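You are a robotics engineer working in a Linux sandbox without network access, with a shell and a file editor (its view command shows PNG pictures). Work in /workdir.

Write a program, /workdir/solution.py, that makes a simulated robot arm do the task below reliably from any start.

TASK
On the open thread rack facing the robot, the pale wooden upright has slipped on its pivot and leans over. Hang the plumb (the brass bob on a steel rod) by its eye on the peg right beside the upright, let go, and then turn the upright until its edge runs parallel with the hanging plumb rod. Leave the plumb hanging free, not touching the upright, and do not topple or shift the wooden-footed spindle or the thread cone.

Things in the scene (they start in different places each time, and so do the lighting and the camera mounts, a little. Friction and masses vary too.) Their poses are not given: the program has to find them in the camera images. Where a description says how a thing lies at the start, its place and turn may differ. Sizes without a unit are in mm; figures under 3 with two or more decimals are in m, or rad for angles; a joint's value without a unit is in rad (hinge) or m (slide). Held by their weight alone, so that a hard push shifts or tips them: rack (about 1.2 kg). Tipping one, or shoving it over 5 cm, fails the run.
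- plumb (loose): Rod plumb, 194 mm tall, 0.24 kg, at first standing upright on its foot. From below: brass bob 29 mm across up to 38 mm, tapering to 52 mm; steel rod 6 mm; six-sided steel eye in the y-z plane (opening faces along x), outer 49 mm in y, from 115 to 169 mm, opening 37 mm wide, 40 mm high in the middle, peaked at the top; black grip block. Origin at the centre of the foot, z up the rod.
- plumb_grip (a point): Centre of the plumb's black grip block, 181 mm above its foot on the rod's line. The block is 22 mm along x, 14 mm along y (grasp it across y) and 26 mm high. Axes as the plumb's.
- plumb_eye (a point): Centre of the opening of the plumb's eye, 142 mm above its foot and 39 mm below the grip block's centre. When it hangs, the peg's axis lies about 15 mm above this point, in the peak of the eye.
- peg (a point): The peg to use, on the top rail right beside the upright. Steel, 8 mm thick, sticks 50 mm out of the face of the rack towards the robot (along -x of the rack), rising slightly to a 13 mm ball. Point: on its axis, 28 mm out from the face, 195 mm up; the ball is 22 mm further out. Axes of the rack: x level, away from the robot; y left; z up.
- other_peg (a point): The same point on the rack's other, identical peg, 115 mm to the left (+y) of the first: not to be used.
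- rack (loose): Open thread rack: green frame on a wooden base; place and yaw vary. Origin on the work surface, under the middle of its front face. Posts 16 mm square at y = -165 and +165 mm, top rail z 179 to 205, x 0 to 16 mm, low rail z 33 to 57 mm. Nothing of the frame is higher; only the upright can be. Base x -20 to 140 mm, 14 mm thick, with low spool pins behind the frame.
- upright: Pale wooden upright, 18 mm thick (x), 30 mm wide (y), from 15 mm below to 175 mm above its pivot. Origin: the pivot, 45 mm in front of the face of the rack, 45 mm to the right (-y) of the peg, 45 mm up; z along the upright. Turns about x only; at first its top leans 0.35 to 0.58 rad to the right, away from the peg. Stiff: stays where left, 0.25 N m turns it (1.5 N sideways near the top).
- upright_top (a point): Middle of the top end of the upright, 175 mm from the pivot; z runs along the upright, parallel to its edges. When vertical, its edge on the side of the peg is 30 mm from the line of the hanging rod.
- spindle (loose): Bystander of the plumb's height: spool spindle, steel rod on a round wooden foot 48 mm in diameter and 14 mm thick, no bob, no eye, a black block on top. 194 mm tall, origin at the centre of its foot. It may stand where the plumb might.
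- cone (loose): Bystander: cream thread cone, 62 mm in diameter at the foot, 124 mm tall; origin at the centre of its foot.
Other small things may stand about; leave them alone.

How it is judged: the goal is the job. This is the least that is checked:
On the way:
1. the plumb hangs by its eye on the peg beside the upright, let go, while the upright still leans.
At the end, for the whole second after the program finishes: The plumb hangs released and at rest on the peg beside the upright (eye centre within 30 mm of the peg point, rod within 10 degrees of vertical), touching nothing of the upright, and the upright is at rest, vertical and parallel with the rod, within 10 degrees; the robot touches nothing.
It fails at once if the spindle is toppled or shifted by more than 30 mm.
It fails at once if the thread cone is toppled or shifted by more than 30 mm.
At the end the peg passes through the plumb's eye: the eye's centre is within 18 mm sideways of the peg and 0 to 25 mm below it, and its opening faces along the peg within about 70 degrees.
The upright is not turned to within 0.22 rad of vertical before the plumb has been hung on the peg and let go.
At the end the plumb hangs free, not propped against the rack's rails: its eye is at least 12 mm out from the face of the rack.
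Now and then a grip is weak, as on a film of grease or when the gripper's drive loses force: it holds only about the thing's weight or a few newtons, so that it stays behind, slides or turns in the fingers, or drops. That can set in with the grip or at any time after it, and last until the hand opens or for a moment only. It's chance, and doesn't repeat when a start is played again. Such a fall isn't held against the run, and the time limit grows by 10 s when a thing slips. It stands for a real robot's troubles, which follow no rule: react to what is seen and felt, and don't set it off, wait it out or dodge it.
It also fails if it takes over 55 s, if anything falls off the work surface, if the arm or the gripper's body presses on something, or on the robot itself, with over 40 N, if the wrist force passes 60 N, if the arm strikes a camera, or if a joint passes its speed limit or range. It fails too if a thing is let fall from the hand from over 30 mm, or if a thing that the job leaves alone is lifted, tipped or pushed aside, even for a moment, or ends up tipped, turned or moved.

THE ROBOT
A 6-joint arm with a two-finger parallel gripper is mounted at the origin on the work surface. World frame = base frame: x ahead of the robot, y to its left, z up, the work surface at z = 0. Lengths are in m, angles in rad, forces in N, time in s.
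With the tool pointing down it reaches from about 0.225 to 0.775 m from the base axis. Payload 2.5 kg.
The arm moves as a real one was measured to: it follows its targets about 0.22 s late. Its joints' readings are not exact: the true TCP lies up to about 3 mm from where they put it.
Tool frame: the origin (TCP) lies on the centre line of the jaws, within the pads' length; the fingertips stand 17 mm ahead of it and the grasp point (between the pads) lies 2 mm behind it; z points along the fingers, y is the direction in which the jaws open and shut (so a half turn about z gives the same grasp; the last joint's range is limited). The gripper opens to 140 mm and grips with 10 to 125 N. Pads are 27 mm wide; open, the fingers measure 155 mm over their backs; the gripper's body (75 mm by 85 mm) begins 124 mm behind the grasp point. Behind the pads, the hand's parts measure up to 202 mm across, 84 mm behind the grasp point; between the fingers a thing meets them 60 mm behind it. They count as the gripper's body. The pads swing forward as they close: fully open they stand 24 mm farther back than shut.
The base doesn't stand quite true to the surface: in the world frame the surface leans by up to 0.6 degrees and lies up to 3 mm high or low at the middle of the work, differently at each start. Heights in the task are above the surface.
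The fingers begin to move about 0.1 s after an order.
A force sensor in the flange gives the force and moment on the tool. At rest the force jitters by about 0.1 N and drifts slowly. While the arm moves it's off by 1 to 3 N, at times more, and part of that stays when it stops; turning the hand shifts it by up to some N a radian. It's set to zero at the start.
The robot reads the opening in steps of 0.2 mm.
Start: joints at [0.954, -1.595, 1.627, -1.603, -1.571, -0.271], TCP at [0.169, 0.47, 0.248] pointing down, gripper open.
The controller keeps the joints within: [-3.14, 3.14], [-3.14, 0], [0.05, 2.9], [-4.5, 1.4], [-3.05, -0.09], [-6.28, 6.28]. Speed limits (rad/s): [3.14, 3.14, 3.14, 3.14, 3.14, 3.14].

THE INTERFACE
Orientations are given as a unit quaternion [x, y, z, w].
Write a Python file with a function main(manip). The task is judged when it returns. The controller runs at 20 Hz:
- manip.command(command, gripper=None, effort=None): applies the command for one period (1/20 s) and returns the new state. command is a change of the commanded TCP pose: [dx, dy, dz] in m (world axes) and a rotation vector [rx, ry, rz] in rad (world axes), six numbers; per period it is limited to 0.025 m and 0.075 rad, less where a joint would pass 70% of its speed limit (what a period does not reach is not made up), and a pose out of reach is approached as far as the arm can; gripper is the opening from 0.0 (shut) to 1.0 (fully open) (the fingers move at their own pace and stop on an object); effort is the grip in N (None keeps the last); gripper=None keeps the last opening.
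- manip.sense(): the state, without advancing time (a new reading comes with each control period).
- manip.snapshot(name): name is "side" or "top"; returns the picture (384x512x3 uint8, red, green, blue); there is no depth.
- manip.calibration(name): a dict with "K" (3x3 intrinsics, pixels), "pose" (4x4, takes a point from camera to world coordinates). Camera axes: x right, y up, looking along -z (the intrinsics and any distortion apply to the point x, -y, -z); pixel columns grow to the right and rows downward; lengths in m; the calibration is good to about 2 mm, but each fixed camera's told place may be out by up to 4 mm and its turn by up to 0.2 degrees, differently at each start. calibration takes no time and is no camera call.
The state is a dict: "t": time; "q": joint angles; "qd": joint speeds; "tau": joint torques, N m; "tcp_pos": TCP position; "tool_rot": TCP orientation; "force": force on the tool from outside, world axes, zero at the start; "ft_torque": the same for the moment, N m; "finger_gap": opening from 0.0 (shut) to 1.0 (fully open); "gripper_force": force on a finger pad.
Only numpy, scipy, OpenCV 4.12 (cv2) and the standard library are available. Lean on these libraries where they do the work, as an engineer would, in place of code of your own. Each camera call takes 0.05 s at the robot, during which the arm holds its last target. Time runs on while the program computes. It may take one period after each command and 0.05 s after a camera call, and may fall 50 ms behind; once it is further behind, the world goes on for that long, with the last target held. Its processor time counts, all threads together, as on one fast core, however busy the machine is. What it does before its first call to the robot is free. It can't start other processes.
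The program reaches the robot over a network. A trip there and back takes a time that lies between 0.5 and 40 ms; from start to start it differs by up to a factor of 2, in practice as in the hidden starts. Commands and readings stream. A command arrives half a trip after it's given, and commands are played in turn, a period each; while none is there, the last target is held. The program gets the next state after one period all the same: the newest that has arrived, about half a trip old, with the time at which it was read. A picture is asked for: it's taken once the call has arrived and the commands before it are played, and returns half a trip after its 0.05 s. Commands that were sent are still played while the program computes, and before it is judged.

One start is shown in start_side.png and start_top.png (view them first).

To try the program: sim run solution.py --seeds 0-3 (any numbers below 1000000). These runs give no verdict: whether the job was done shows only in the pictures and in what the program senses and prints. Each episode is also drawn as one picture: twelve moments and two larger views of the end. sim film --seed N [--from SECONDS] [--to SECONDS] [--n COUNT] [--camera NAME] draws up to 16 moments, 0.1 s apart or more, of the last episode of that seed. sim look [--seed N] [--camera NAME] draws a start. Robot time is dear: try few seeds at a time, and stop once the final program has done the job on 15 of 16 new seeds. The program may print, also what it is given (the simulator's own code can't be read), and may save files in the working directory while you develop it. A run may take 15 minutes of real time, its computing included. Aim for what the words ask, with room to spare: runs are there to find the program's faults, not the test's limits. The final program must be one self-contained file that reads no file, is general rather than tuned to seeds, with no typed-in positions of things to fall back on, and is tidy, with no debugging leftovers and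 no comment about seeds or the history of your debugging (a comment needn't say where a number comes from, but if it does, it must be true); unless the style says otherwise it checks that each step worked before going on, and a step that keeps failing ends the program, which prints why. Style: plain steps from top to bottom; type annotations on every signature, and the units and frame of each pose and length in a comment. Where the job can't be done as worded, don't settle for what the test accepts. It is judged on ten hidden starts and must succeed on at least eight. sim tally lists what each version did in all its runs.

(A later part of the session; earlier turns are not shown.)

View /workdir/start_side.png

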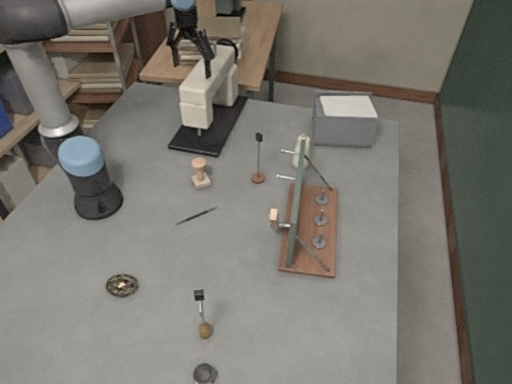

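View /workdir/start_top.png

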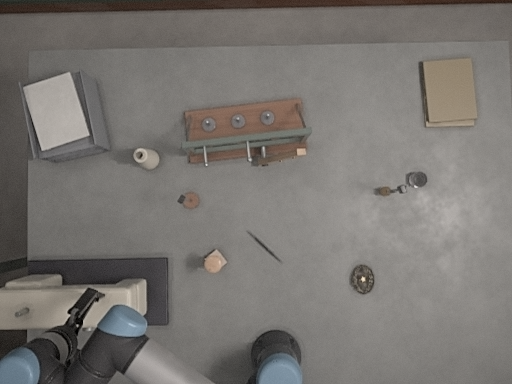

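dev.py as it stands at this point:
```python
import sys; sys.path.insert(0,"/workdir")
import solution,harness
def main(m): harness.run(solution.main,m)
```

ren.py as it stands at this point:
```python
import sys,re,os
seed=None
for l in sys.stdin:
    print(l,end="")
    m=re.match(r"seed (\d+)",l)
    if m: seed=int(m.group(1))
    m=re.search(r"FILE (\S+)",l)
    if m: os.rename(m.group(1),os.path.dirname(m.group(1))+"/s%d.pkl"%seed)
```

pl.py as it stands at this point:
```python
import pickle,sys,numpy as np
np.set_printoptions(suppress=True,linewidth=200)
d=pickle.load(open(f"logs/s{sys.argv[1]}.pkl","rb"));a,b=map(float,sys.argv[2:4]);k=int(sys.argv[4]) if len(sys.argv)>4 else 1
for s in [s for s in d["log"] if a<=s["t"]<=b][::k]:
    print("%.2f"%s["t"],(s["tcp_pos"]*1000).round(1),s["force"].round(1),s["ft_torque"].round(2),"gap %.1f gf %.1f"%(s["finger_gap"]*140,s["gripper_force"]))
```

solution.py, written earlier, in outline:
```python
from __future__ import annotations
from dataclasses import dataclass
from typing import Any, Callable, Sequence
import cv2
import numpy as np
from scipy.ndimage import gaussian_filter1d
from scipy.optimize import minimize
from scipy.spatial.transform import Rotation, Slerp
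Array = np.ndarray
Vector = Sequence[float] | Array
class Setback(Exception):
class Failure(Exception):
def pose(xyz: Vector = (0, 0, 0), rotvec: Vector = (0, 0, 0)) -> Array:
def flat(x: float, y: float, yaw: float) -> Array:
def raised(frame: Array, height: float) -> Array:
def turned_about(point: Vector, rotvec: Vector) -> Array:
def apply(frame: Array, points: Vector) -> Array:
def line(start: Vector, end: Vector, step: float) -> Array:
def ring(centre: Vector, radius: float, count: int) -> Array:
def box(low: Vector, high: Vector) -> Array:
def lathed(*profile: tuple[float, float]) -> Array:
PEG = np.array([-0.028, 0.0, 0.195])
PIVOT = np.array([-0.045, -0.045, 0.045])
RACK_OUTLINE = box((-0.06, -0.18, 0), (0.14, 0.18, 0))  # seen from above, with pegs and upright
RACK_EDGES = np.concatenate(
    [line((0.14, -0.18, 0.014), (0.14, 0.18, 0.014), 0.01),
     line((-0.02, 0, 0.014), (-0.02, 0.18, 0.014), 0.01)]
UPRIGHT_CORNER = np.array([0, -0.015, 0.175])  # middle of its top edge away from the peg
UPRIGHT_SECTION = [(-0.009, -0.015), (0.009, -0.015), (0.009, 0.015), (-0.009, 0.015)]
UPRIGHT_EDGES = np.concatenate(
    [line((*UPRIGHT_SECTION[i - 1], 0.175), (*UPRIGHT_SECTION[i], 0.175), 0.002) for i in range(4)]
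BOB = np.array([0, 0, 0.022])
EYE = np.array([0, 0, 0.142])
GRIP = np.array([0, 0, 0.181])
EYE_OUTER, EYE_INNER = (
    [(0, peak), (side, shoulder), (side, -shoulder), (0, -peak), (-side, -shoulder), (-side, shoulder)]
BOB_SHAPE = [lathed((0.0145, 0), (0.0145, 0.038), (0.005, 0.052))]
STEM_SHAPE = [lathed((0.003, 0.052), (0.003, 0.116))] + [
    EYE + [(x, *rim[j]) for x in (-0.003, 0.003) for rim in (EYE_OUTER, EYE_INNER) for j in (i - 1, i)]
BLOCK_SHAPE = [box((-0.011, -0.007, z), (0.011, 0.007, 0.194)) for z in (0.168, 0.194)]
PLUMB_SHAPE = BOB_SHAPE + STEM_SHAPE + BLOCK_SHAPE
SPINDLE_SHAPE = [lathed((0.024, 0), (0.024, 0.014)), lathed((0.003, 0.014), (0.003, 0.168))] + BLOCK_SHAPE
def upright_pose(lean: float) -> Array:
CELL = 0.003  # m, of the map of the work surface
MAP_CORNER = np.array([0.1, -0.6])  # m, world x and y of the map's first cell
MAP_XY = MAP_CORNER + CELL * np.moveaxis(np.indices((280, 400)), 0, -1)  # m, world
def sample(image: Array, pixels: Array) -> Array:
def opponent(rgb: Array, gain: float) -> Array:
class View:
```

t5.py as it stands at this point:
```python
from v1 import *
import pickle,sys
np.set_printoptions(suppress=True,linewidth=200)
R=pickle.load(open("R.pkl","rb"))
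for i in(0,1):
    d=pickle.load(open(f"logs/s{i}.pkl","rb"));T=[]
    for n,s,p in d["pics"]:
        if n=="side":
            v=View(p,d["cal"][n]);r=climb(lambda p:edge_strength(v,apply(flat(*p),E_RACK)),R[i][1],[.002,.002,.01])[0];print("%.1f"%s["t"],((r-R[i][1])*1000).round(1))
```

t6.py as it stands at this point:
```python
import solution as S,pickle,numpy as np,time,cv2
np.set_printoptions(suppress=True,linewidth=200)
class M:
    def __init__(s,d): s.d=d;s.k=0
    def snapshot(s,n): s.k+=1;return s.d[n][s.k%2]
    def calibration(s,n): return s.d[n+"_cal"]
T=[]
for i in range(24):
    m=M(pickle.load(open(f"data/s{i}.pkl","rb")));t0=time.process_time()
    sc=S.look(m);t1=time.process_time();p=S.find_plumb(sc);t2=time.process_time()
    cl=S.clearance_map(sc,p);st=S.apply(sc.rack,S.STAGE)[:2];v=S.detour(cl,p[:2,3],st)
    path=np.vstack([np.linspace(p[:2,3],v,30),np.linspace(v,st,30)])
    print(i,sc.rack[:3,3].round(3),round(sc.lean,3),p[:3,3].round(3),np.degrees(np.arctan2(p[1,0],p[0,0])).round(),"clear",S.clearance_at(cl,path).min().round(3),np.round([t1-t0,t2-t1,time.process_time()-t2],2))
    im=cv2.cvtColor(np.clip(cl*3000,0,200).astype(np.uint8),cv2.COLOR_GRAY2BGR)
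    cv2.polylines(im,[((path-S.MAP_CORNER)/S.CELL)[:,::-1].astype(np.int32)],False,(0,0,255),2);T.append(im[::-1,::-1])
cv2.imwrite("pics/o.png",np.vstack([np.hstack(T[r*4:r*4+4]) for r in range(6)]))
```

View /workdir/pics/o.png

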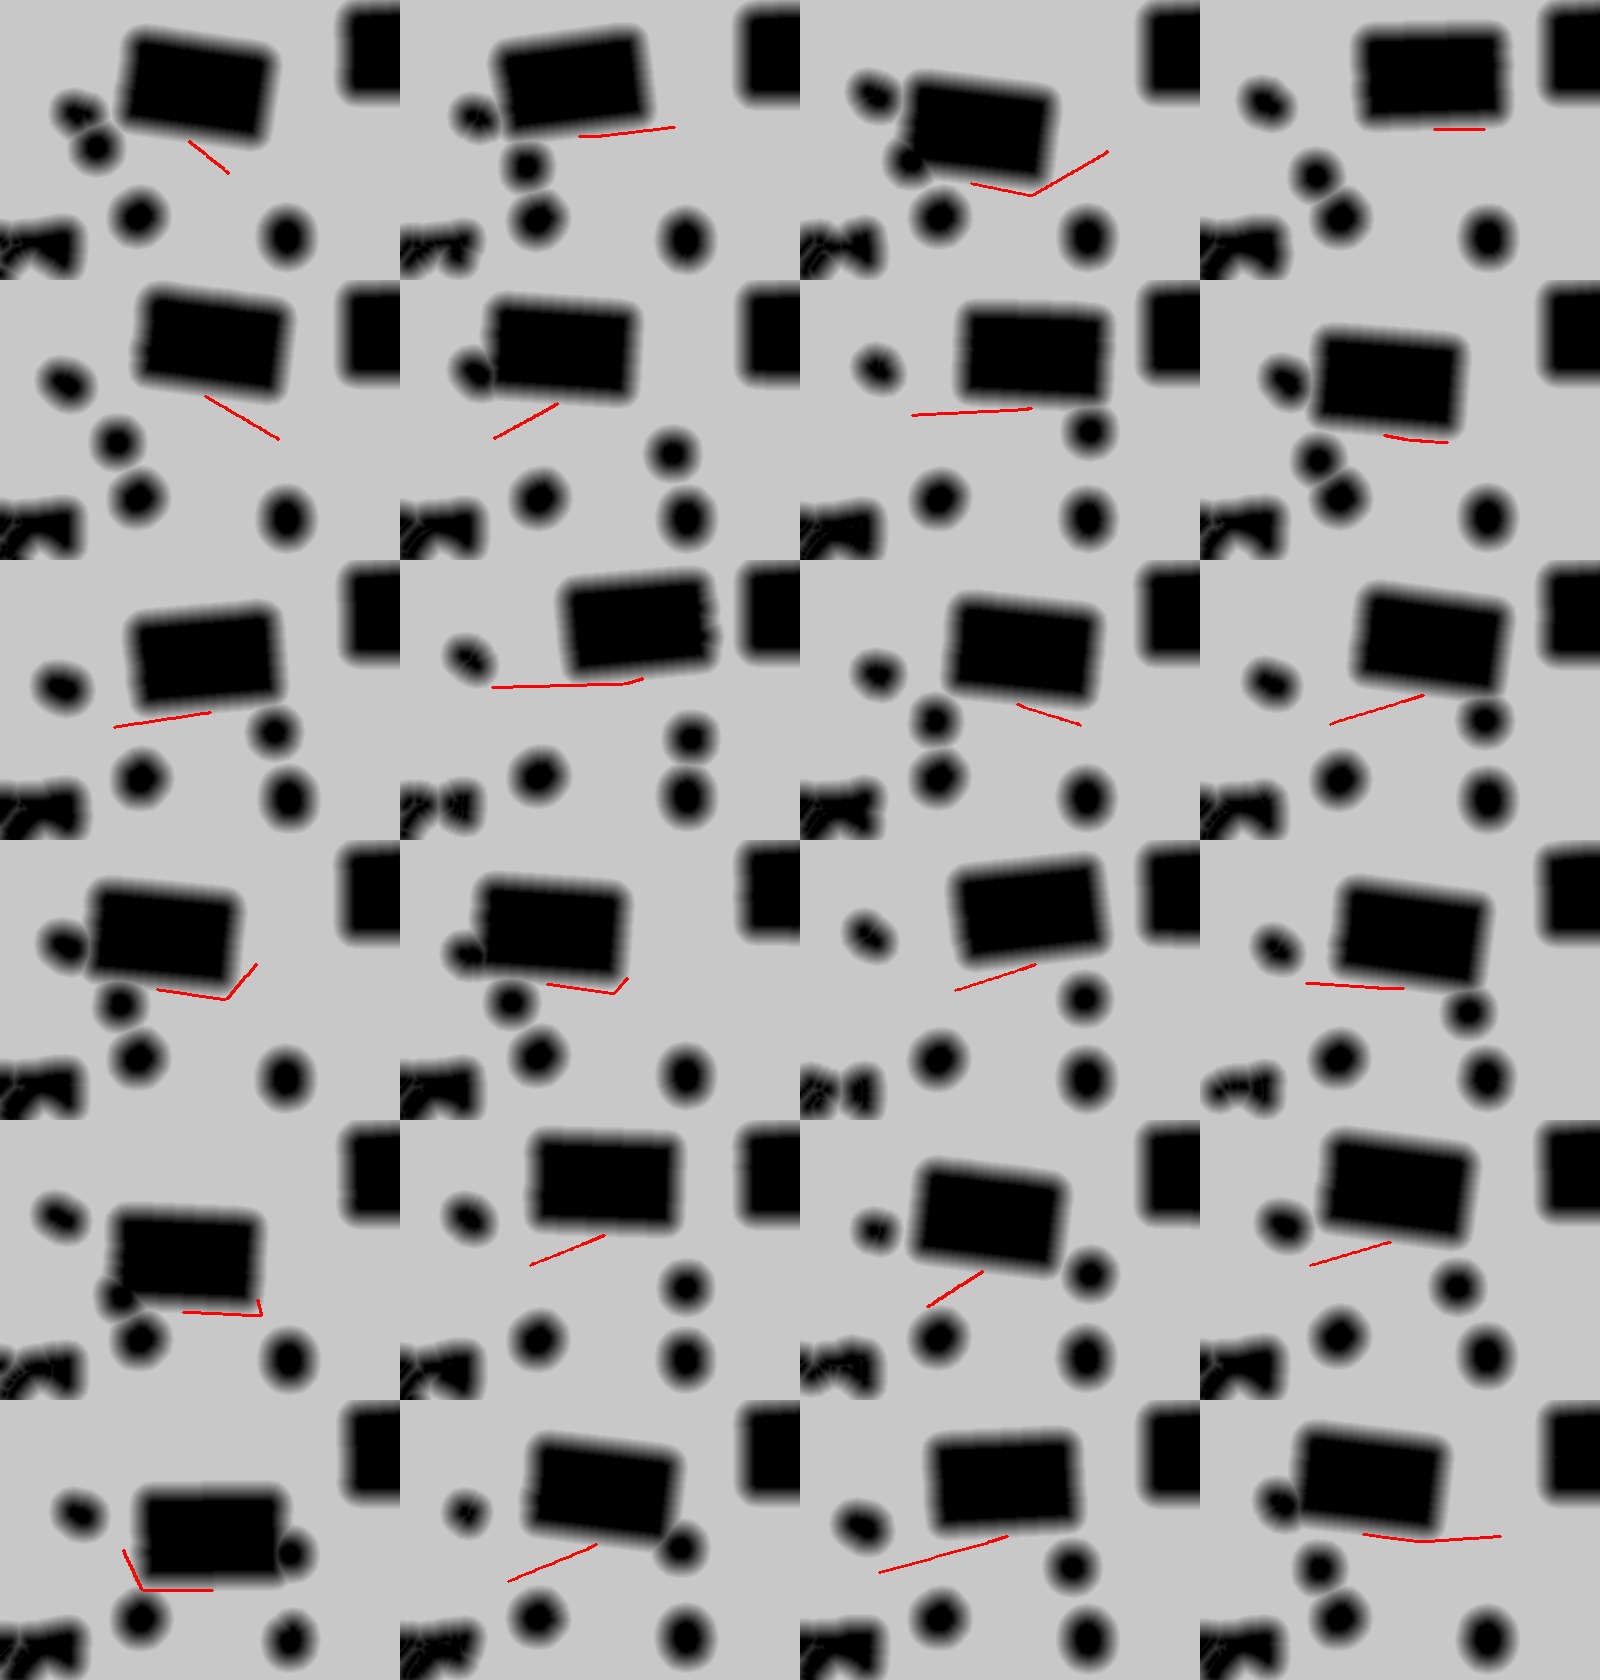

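```bash
cd /workdir; time sim run dev.py --seeds 0-2 | python3 ren.py
```

```text
seed 0: ran (32.57 s, 1.72 s of it while the program computed)
  peaks (forces smoothed over 0.04 s; joint_speed as a share of its limit): {'wrist_N': 4.07, 'joint_speed': 0.68}
  printed:
    8.09 stage [0.5147 0.0299 0.2418] [ 7.5 -8.6 -1.9] gap 11.8 gf 50
    held [73.3 13.4 11.8  7.7  3.6  2.2  2.7  4.6] [ 0. -1.] 0
    offset [-0.4  1.7  2.1]
    11.53 threaded False [0.6066 0.0158 0.2396] [ 6.8 -9.  -2.5] gap 11.8 gf 50
    13.28 lowered 11.2 [0.6069 0.016  0.2284] [ 8.1 -8.1 -0.8] gap 11.8 gf 50
    16.32 hung [0.2  0.24 0.34] [ 7.4 -8.8 -0. ] gap 40.0 gf 0
    19.12 push [ 0.5587 -0.1271  0.1982] [-2.1  0.1  0.1] gap 5.0 gf 0
    21.32 pushed [ 0.5698 -0.0503  0.2228] [-1.8 -1.1 -1.4] gap 5.0 gf 1
    lean 0.44000000000000056 0.04 0.030000000000000193 [2.8 5.1 0. ]
    27.06 push [ 0.5682 -0.0616  0.2298] [-1.4  0.2 -0.6] gap 5.0 gf 0
    28.11 pushed [ 0.5706 -0.0451  0.2235] [-1.6 -1.4 -1.4] gap 5.0 gf 1
    lean 0.04 0.009999999999999808 1.6653345369377348e-16 [2.9 4.9 0. ]
    FILE /workdir/logs/tmp_4493262139755118571.pkl
seed 1: ran (41.63 s, 2.22 s of it while the program computed)
  peaks (forces smoothed over 0.04 s; joint_speed as a share of its limit): {'wrist_N': 5.67, 'joint_speed': 0.41}
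  printed:
    6.5 s: the plumb slipped out of the fingers
    17.09 stage [0.5295 0.0593 0.2399] [-6.5 -0.8 -2.8] gap 11.8 gf 50
    held [68.4  7.9 13.1  5.8  1.9  1.2  0.2  5. ] [ 0. -1.] 0
    offset [-0.3  1.8  2.1]
    20.48 threaded False [0.6208 0.0705 0.2378] [-6.6 -0.5 -3.4] gap 11.8 gf 50
    22.43 lowered 13.5 [0.6212 0.07   0.2244] [-5.5 -2.3  0. ] gap 11.8 gf 51
    25.42 hung [0.2001 0.24   0.34  ] [-6.2 -0.1  0.2] gap 40.0 gf 0
    28.22 push [ 0.6251 -0.0825  0.2006] [-9.   8.6 -0.3] gap 5.0 gf 0
    30.32 pushed [ 0.6153 -0.0109  0.2214] [-9.1  6.9 -1.5] gap 5.0 gf 1
    lean 0.4050000000000005 0.04 0.030000000000000193 [-0.2  0.6 -0.1]
    36.13 push [ 0.6169 -0.0223  0.2283] [-9.3  7.9 -0. ] gap 5.0 gf 0
    37.18 pushed [ 0.6146 -0.0057  0.222 ] [-8.7  6.5 -1.3] gap 5.0 gf 1
    lean 0.04 0.009999999999999808 -0.004999999999999838 [-0.   0.1  0. ]
    FILE /workdir/logs/tmp_6540873447155119053.pkl
seed 2: ran (33.52 s, 1.86 s of it while the program computed)
  peaks (forces smoothed over 0.04 s; joint_speed as a share of its limit): {'wrist_N': 7.1, 'joint_speed': 0.44}
  printed:
    10.09 stage [0.3888 0.0844 0.2419] [-2.2 -1.8 -2.4] gap 11.5 gf 51
    held [42.7 12.4  7.1  6.6  3.8  3.   2.5  3.7] [0. 0.] -1
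    offset [ 1.  -0.1  0. ]
    13.57 threaded False [0.4793 0.075  0.2418] [-3.5 -1.3 -2.3] gap 11.5 gf 51
    15.47 lowered 13.0 [0.4796 0.0749 0.2289] [-1.9 -1.5  1. ] gap 11.5 gf 51
    18.21 hung [0.2  0.24 0.34] [-2.3 -1.6  0.2] gap 40.0 gf 0
    21.01 push [ 0.4462 -0.0715  0.2043] [-3.7  2.   0.3] gap 5.0 gf 0
    23.06 pushed [ 0.4542 -0.0027  0.223 ] [-4.3 -0.3 -1. ] gap 5.0 gf 1
    lean 0.3850000000000005 0.04 0.0400000000000002 [-0.  -0.1  0.1]
    28.27 push [ 0.4529 -0.0142  0.2296] [-4.3  0.6  0.3] gap 5.0 gf 0
    29.38 pushed [0.455  0.0042 0.2238] [-4.3 -0.3 -1.2] gap 5.0 gf 1
    lean 0.04 -2.0122792321330962e-16 0.005000000000000171 [-0.  -0.1  0. ]
    FILE /workdir/logs/tmp_8522600577048586936.pkl
seed 0 drawn, picture: /workdir/pics/film_33_0.png
seed 1 drawn, picture: /workdir/pics/film_33_1.png
seed 2 drawn, picture: /workdir/pics/film_33_2.png
3 run

real	2m14.946s
user	0m0.100s
sys	0m0.031s
```

View /workdir/pics/film_33_0.png

```bash
cd /workdir; cat > ends.py <<'E'
import solution as S,pickle,numpy as np,cv2,sys
def scenes(i):
    d=pickle.load(open(f"logs/s{i}.pkl","rb"));P=d["pics"];out=[]
    for k in range(len(P)-3):
        if [p[0] for p in P[k:k+4]]==["top","top","side","side"]:
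            class M:
                j=k-1
                def snapshot(s,n): s.j+=1;return P[s.j][2]
                def calibration(s,n): return d["cal"][n]
            out.append((P[k][1]["t"],M,P[k:k+4]))
    return out
if __name__=="__main__":
    T=[]
    for i in sys.argv[1:]:
        t,M,P=scenes(i)[-1];sc=S.look(M());col=[]
        for v,r,k,sz in zip(sc.views,sc.rack_seen,(0,2),((61,45),(61,91))):
            im=((P[k][2].astype(np.float32)+P[k+1][2])/2);c=v.project(S.apply(r,[-.028,-.015,.13]))
            col.append(cv2.resize(cv2.getRectSubPix(im,sz,tuple(c.round())),None,fx=4,fy=4,interpolation=cv2.INTER_CUBIC).clip(0,255).astype(np.uint8))
        T.append(np.vstack(col));cv2.putText(T[-1],i,(3,18),0,.6,(255,255,0),2)
    n=min(8,len(T))
    while len(T)%n:T.append(T[0]*0)
    im=np.vstack([np.hstack(T[r:r+n]) for r in range(0,len(T),n)])
    if len(T)<=4: im=cv2.resize(im,None,fx=2,fy=2,interpolation=cv2.INTER_CUBIC)
    cv2.imwrite("pics/o.png",im[...,::-1])
E
python3 ends.py 0 1 2; python3 pl.py 0 12.6 14.5; python3 pl.py 0 19 21.6 2; python3 pl.py 1 5 6.6 2
```

View /workdir/pics/o.png

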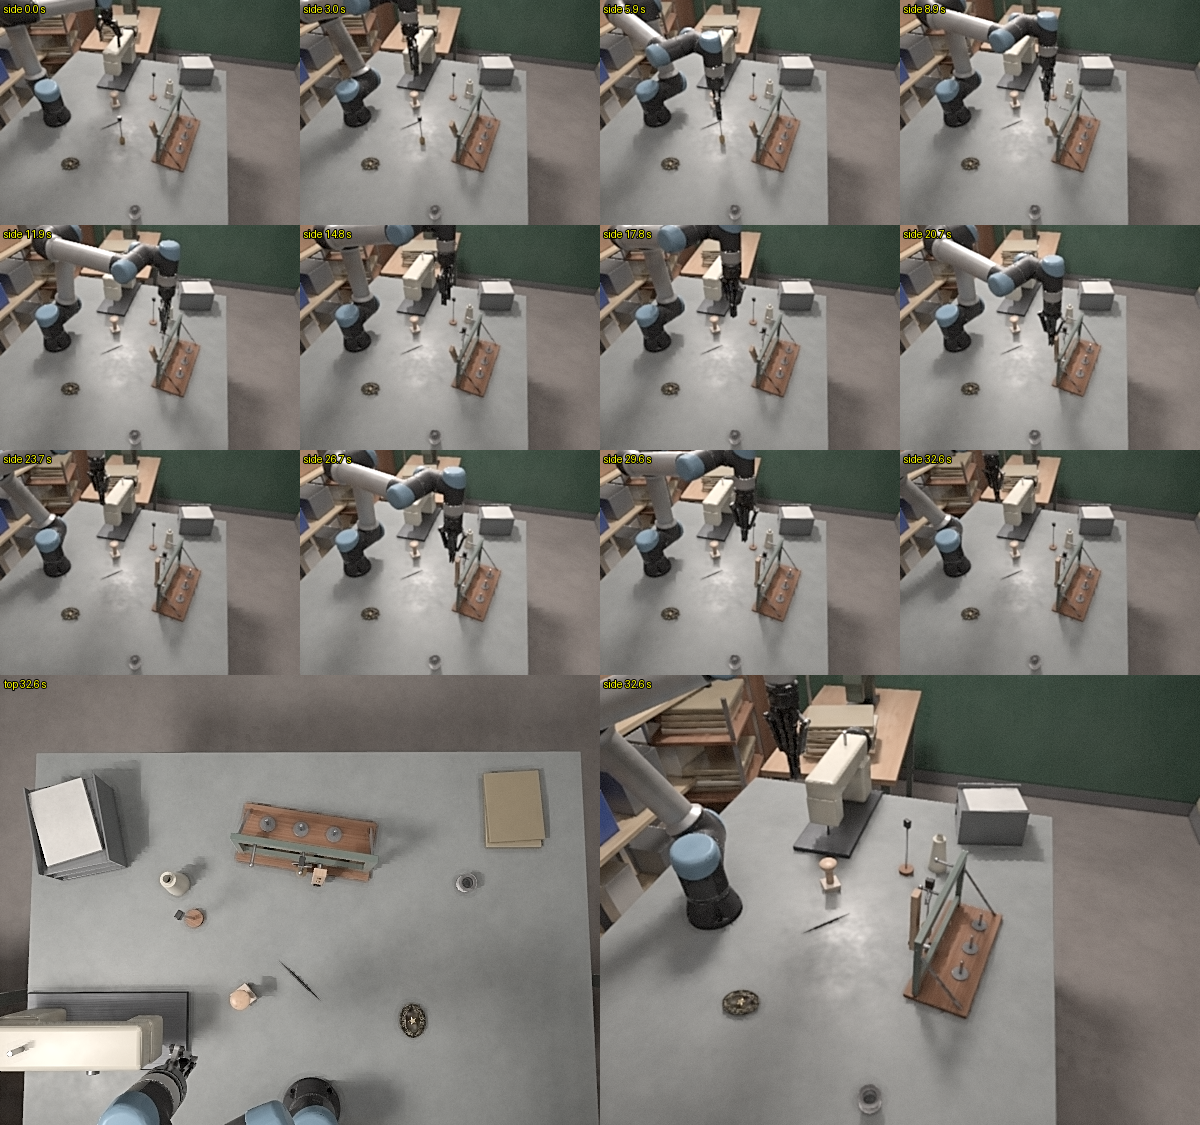

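```text
12.62 [606.8  15.8 232.3] [ 7.6 -8.7 -1.8] [-0.3  -0.26 -0.11] gap 11.8 gf 50.1
12.68 [606.8  15.8 231.7] [ 7.5 -8.9 -2. ] [-0.3  -0.26 -0.09] gap 11.8 gf 50.1
12.72 [606.8  15.8 231.1] [ 7.6 -8.6 -1.7] [-0.29 -0.26 -0.1 ] gap 11.8 gf 50.1
12.78 [606.8  15.8 230.5] [ 7.7 -8.4 -2. ] [-0.28 -0.27 -0.1 ] gap 11.8 gf 50.1
12.82 [606.8  15.8 229.9] [ 8.  -8.6 -1.8] [-0.29 -0.28 -0.11] gap 11.8 gf 50.1
12.88 [606.8  15.8 229.3] [ 7.6 -8.8 -1.6] [-0.3  -0.28 -0.1 ] gap 11.8 gf 50.1
12.93 [606.8  15.8 228.7] [ 7.9 -8.2  0.1] [ 0.05 -0.34 -0.11] gap 11.8 gf 50.3
12.97 [607.   15.9 228.3] [ 8.3 -7.2  2.5] [ 0.44 -0.42 -0.1 ] gap 11.8 gf 50.5
13.03 [607.1  16.1 228. ] [ 8.5 -6.7  3.8] [ 0.72 -0.53 -0.11] gap 11.8 gf 50.7
13.07 [607.1  16.2 228. ] [ 9.2 -6.4  2.1] [ 0.66 -0.69 -0.11] gap 11.8 gf 50.5
13.12 [607.   16.1 228.1] [ 8.8 -7.2  0.9] [ 0.41 -0.63 -0.11] gap 11.8 gf 50.4
13.18 [607.   16.1 228.2] [ 8.3 -7.3  0.2] [ 0.33 -0.5  -0.1 ] gap 11.8 gf 50.4
13.22 [606.9  16.1 228.3] [ 8.1 -8.  -0.2] [ 0.21 -0.46 -0.11] gap 11.8 gf 50.3
13.28 [606.9  16.  228.4] [ 8.1 -8.1 -0.8] [ 0.13 -0.42 -0.11] gap 11.8 gf 50.3
13.32 [606.9  16.  228.5] [ 7.9 -8.4 -0.8] [ 0.07 -0.41 -0.11] gap 11.8 gf 50.2
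13.38 [606.9  16.  228.5] [ 8.  -8.3 -0.8] [ 0.04 -0.4  -0.1 ] gap 11.8 gf 50.2
13.43 [606.8  15.9 228.5] [ 7.3 -9.3 -0.2] [-0.28 -0.27 -0.1 ] gap 17.7 gf 0.2
13.47 [606.8  15.8 228.6] [ 7.  -9.2  0.1] [-0.32 -0.24 -0.11] gap 29.9 gf 0.0
13.53 [606.8  15.8 228.6] [ 7.3 -9.2  0.3] [-0.31 -0.25 -0.09] gap 39.4 gf 0.0
13.57 [606.8  15.8 228.7] [ 7.2 -9.2 -0.1] [-0.31 -0.25 -0.1 ] gap 40.0 gf 0.0
13.62 [606.8  15.8 228.7] [ 7.1 -9.1  0. ] [-0.31 -0.24 -0.1 ] gap 40.0 gf 0.0
13.68 [606.8  15.8 228.7] [ 7.1 -8.9  0.1] [-0.31 -0.25 -0.1 ] gap 40.0 gf 0.0
13.72 [606.8  15.8 228.7] [ 6.8 -9.2  0.1] [-0.31 -0.26 -0.1 ] gap 40.0 gf 0.0
13.78 [606.8  15.8 228.7] [ 7.1 -9.   0. ] [-0.31 -0.25 -0.1 ] gap 40.0 gf 0.0
13.82 [606.8  15.8 228.7] [ 7.2 -9.   0.2] [-0.31 -0.24 -0.09] gap 40.0 gf 0.0
13.88 [606.8  15.8 228.7] [ 7.1 -9.   0.2] [-0.31 -0.25 -0.09] gap 40.0 gf 0.0
13.93 [606.8  15.8 228.7] [ 7.3 -9.2  0.3] [-0.31 -0.25 -0.1 ] gap 40.0 gf 0.0
13.97 [606.8  15.8 228.7] [ 6.9 -9.   0.3] [-0.31 -0.24 -0.1 ] gap 40.0 gf 0.0
14.03 [606.8  15.8 228.8] [ 7.2 -9.  -0.3] [-0.31 -0.24 -0.11] gap 40.0 gf 0.0
14.07 [606.8  15.8 229.4] [ 7.4 -8.8 -0.5] [-0.32 -0.25 -0.1 ] gap 40.0 gf 0.0
14.12 [606.7  15.8 230.8] [ 7.3 -8.6 -1.2] [-0.31 -0.26 -0.1 ] gap 40.0 gf 0.0
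14.18 [606.7  15.8 234. ] [ 7.2 -8.6 -1.5] [-0.31 -0.26 -0.1 ] gap 40.0 gf 0.0
14.22 [606.7  15.8 239.6] [ 7.4 -8.3 -2.1] [-0.29 -0.25 -0.1 ] gap 40.0 gf 0.0
14.28 [606.7  15.9 248. ] [ 7.7 -9.6 -2.4] [-0.34 -0.28 -0.1 ] gap 40.0 gf 0.0
14.32 [606.5  16.1 259.2] [ 8.1 -9.  -2.1] [-0.35 -0.33 -0.1 ] gap 40.0 gf 0.0
14.38 [605.5  16.8 272.3] [  8.5 -10.4  -0.4] [-0.38 -0.38 -0.1 ] gap 40.0 gf 0.0
14.43 [603.   18.3 286.1] [ 8.3 -9.8 -0.7] [-0.43 -0.44 -0.09] gap 40.0 gf 0.0
14.47 [598.1  21.1 299.2] [ 9.3 -9.9  0.7] [-0.44 -0.48 -0.1 ] gap 40.0 gf 0.0
19.02 [ 558.8 -127.1  205.2] [-1.6  0.  -0.3] [ 0.01  0.04 -0.  ] gap 5.0 gf 0.0
19.12 [ 558.7 -127.1  198.2] [-2.1  0.1  0.1] [0.02 0.06 0.  ] gap 5.0 gf 0.0
19.23 [ 558.7 -127.1  194.1] [-1.7  0.7  0.3] [ 0.03  0.05 -0.  ] gap 5.0 gf 0.0
19.32 [ 558.7 -127.   192.2] [-2.   0.4 -0.4] [0.01 0.06 0.01] gap 5.0 gf 0.0
19.43 [ 558.7 -126.8  191.3] [-2.   0.2 -0.2] [-0.02  0.07  0.01] gap 5.0 gf 0.0
19.52 [ 558.9 -125.6  191. ] [-1.6 -0.2 -0.1] [-0.03  0.06  0.01] gap 5.0 gf 0.0
19.62 [ 559.3 -123.3  191.1] [-3.  -2.7  2.5] [-1.    0.52  0.  ] gap 5.0 gf 1.6
19.73 [ 559.7 -119.4  191.7] [-3.3 -2.2  0.8] [-0.69  0.48  0.01] gap 5.0 gf 1.2
19.82 [ 560.4 -114.7  193.2] [-3.5 -2.6  0.2] [-0.72  0.49  0.01] gap 5.0 gf 1.2
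19.93 [ 561.1 -109.9  195.5] [-3.1 -2.4  0.9] [-0.69  0.45  0.01] gap 5.0 gf 1.2
20.02 [ 561.9 -104.9  198.3] [-2.4 -1.5 -0.7] [-0.5   0.28 -0.  ] gap 5.0 gf 0.8
20.12 [562.6 -99.7 201.1] [-2.1 -1.4 -1.3] [-0.42  0.13  0.01] gap 5.0 gf 0.6
20.23 [563.4 -94.7 204. ] [-2.6 -1.4 -1.8] [-0.43  0.12 -0.  ] gap 5.0 gf 0.6
20.32 [564.1 -89.5 206.9] [-1.6 -1.2 -1.5] [-0.44  0.1  -0.01] gap 5.0 gf 0.6
20.43 [564.9 -84.2 209.6] [-1.4 -1.4 -1.9] [-0.44  0.08  0.  ] gap 5.0 gf 0.7
20.52 [565.7 -78.9 212.1] [-1.7 -1.9 -1.3] [-0.46  0.1   0.01] gap 5.0 gf 0.7
20.62 [566.4 -73.5 214.5] [-1.6 -1.4 -2.1] [-0.44  0.12  0.  ] gap 5.0 gf 0.7
20.73 [567.2 -68.  216.7] [-2.1 -1.  -1.8] [-0.44  0.12 -0.01] gap 5.0 gf 0.7
20.82 [568.  -62.6 218.7] [-2.3 -1.7 -1.2] [-0.44  0.12  0.01] gap 5.0 gf 0.7
20.93 [568.7 -57.7 220.4] [-2.6 -1.2 -2.4] [-0.42  0.12 -0.  ] gap 5.0 gf 0.7
21.02 [569.2 -54.  221.6] [-2.1 -0.8 -1.3] [-0.41  0.1   0.  ] gap 5.0 gf 0.7
21.12 [569.5 -51.8 222.4] [-2.  -1.1 -1.3] [-0.42  0.11  0.  ] gap 5.0 gf 0.7
21.23 [569.7 -50.7 222.7] [-1.5 -1.3 -1.1] [-0.42  0.1   0.  ] gap 5.0 gf 0.7
21.32 [569.8 -50.3 222.8] [-1.8 -1.1 -1.4] [-0.43  0.06 -0.  ] gap 5.0 gf 0.6
21.43 [569.8 -50.1 222.9] [-1.7 -0.8 -1.1] [-0.43  0.05 -0.01] gap 5.0 gf 0.7
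21.52 [569.8 -50.  222.9] [-1.8 -0.6 -1.2] [-0.42  0.06 -0.  ] gap 5.0 gf 0.6
5.03 [ 557.9 -222.   192.5] [-4.7 -1.   0.1] [-0.01  0.02 -0.  ] gap 50.1 gf 0.0
5.12 [ 557.9 -222.   189.9] [-4.5 -0.8  0.7] [-0.01  0.01 -0.  ] gap 50.1 gf 0.0
5.22 [ 557.9 -222.   188.6] [-4.6 -0.4  0.7] [-0.01  0.    0.  ] gap 50.1 gf 0.0
5.33 [ 557.9 -222.   188.1] [-4.9 -0.5  0.9] [-0.01  0.02 -0.  ] gap 50.1 gf 0.0
5.42 [ 557.9 -222.   187.9] [-4.7 -0.6  0.5] [-0.01  0.01 -0.  ] gap 44.0 gf 0.0
5.53 [ 557.9 -222.   187.8] [-4.6 -0.7  0.8] [ 0.    0.01 -0.  ] gap 19.4 gf 0.0
5.62 [ 558.  -222.1  188. ] [-4.9 -1.1  2.7] [-0.19 -0.   -0.  ] gap 11.8 gf 50.3
5.72 [ 558.  -222.1  188. ] [-5.  -1.1  2.8] [-0.18  0.01 -0.  ] gap 11.8 gf 50.3
5.83 [ 558.  -222.1  187.9] [-4.7 -1.5  0.5] [-0.17 -0.07 -0.01] gap 13.2 gf 19.1
5.92 [ 557.9 -222.1  187.8] [-5. -1.  1.] [-0.15 -0.06  0.  ] gap 13.5 gf 13.1
6.03 [ 557.9 -222.1  187.9] [-5.  -1.1  0.1] [-0.17 -0.07 -0.  ] gap 13.5 gf 12.9
6.12 [ 557.8 -222.   188.3] [-4.8 -0.9 -1. ] [-0.13 -0.04 -0.  ] gap 13.5 gf 12.8
6.22 [ 557.8 -222.   190.6] [-5.  -0.6 -1.4] [-0.16 -0.04  0.  ] gap 13.5 gf 12.1
6.33 [ 557.8 -222.   196. ] [-5.1 -0.9 -2. ] [-0.11 -0.02 -0.  ] gap 13.5 gf 10.6
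6.42 [ 557.9 -222.   204.5] [-4.1 -0.2 -1.2] [-0.04  0.01 -0.  ] gap 13.3 gf 8.8
6.53 [ 558.  -222.1  214.6] [-4.7 -1.1 -0.2] [ 0.01  0.07 -0.01] gap 4.6 gf 0.0
```

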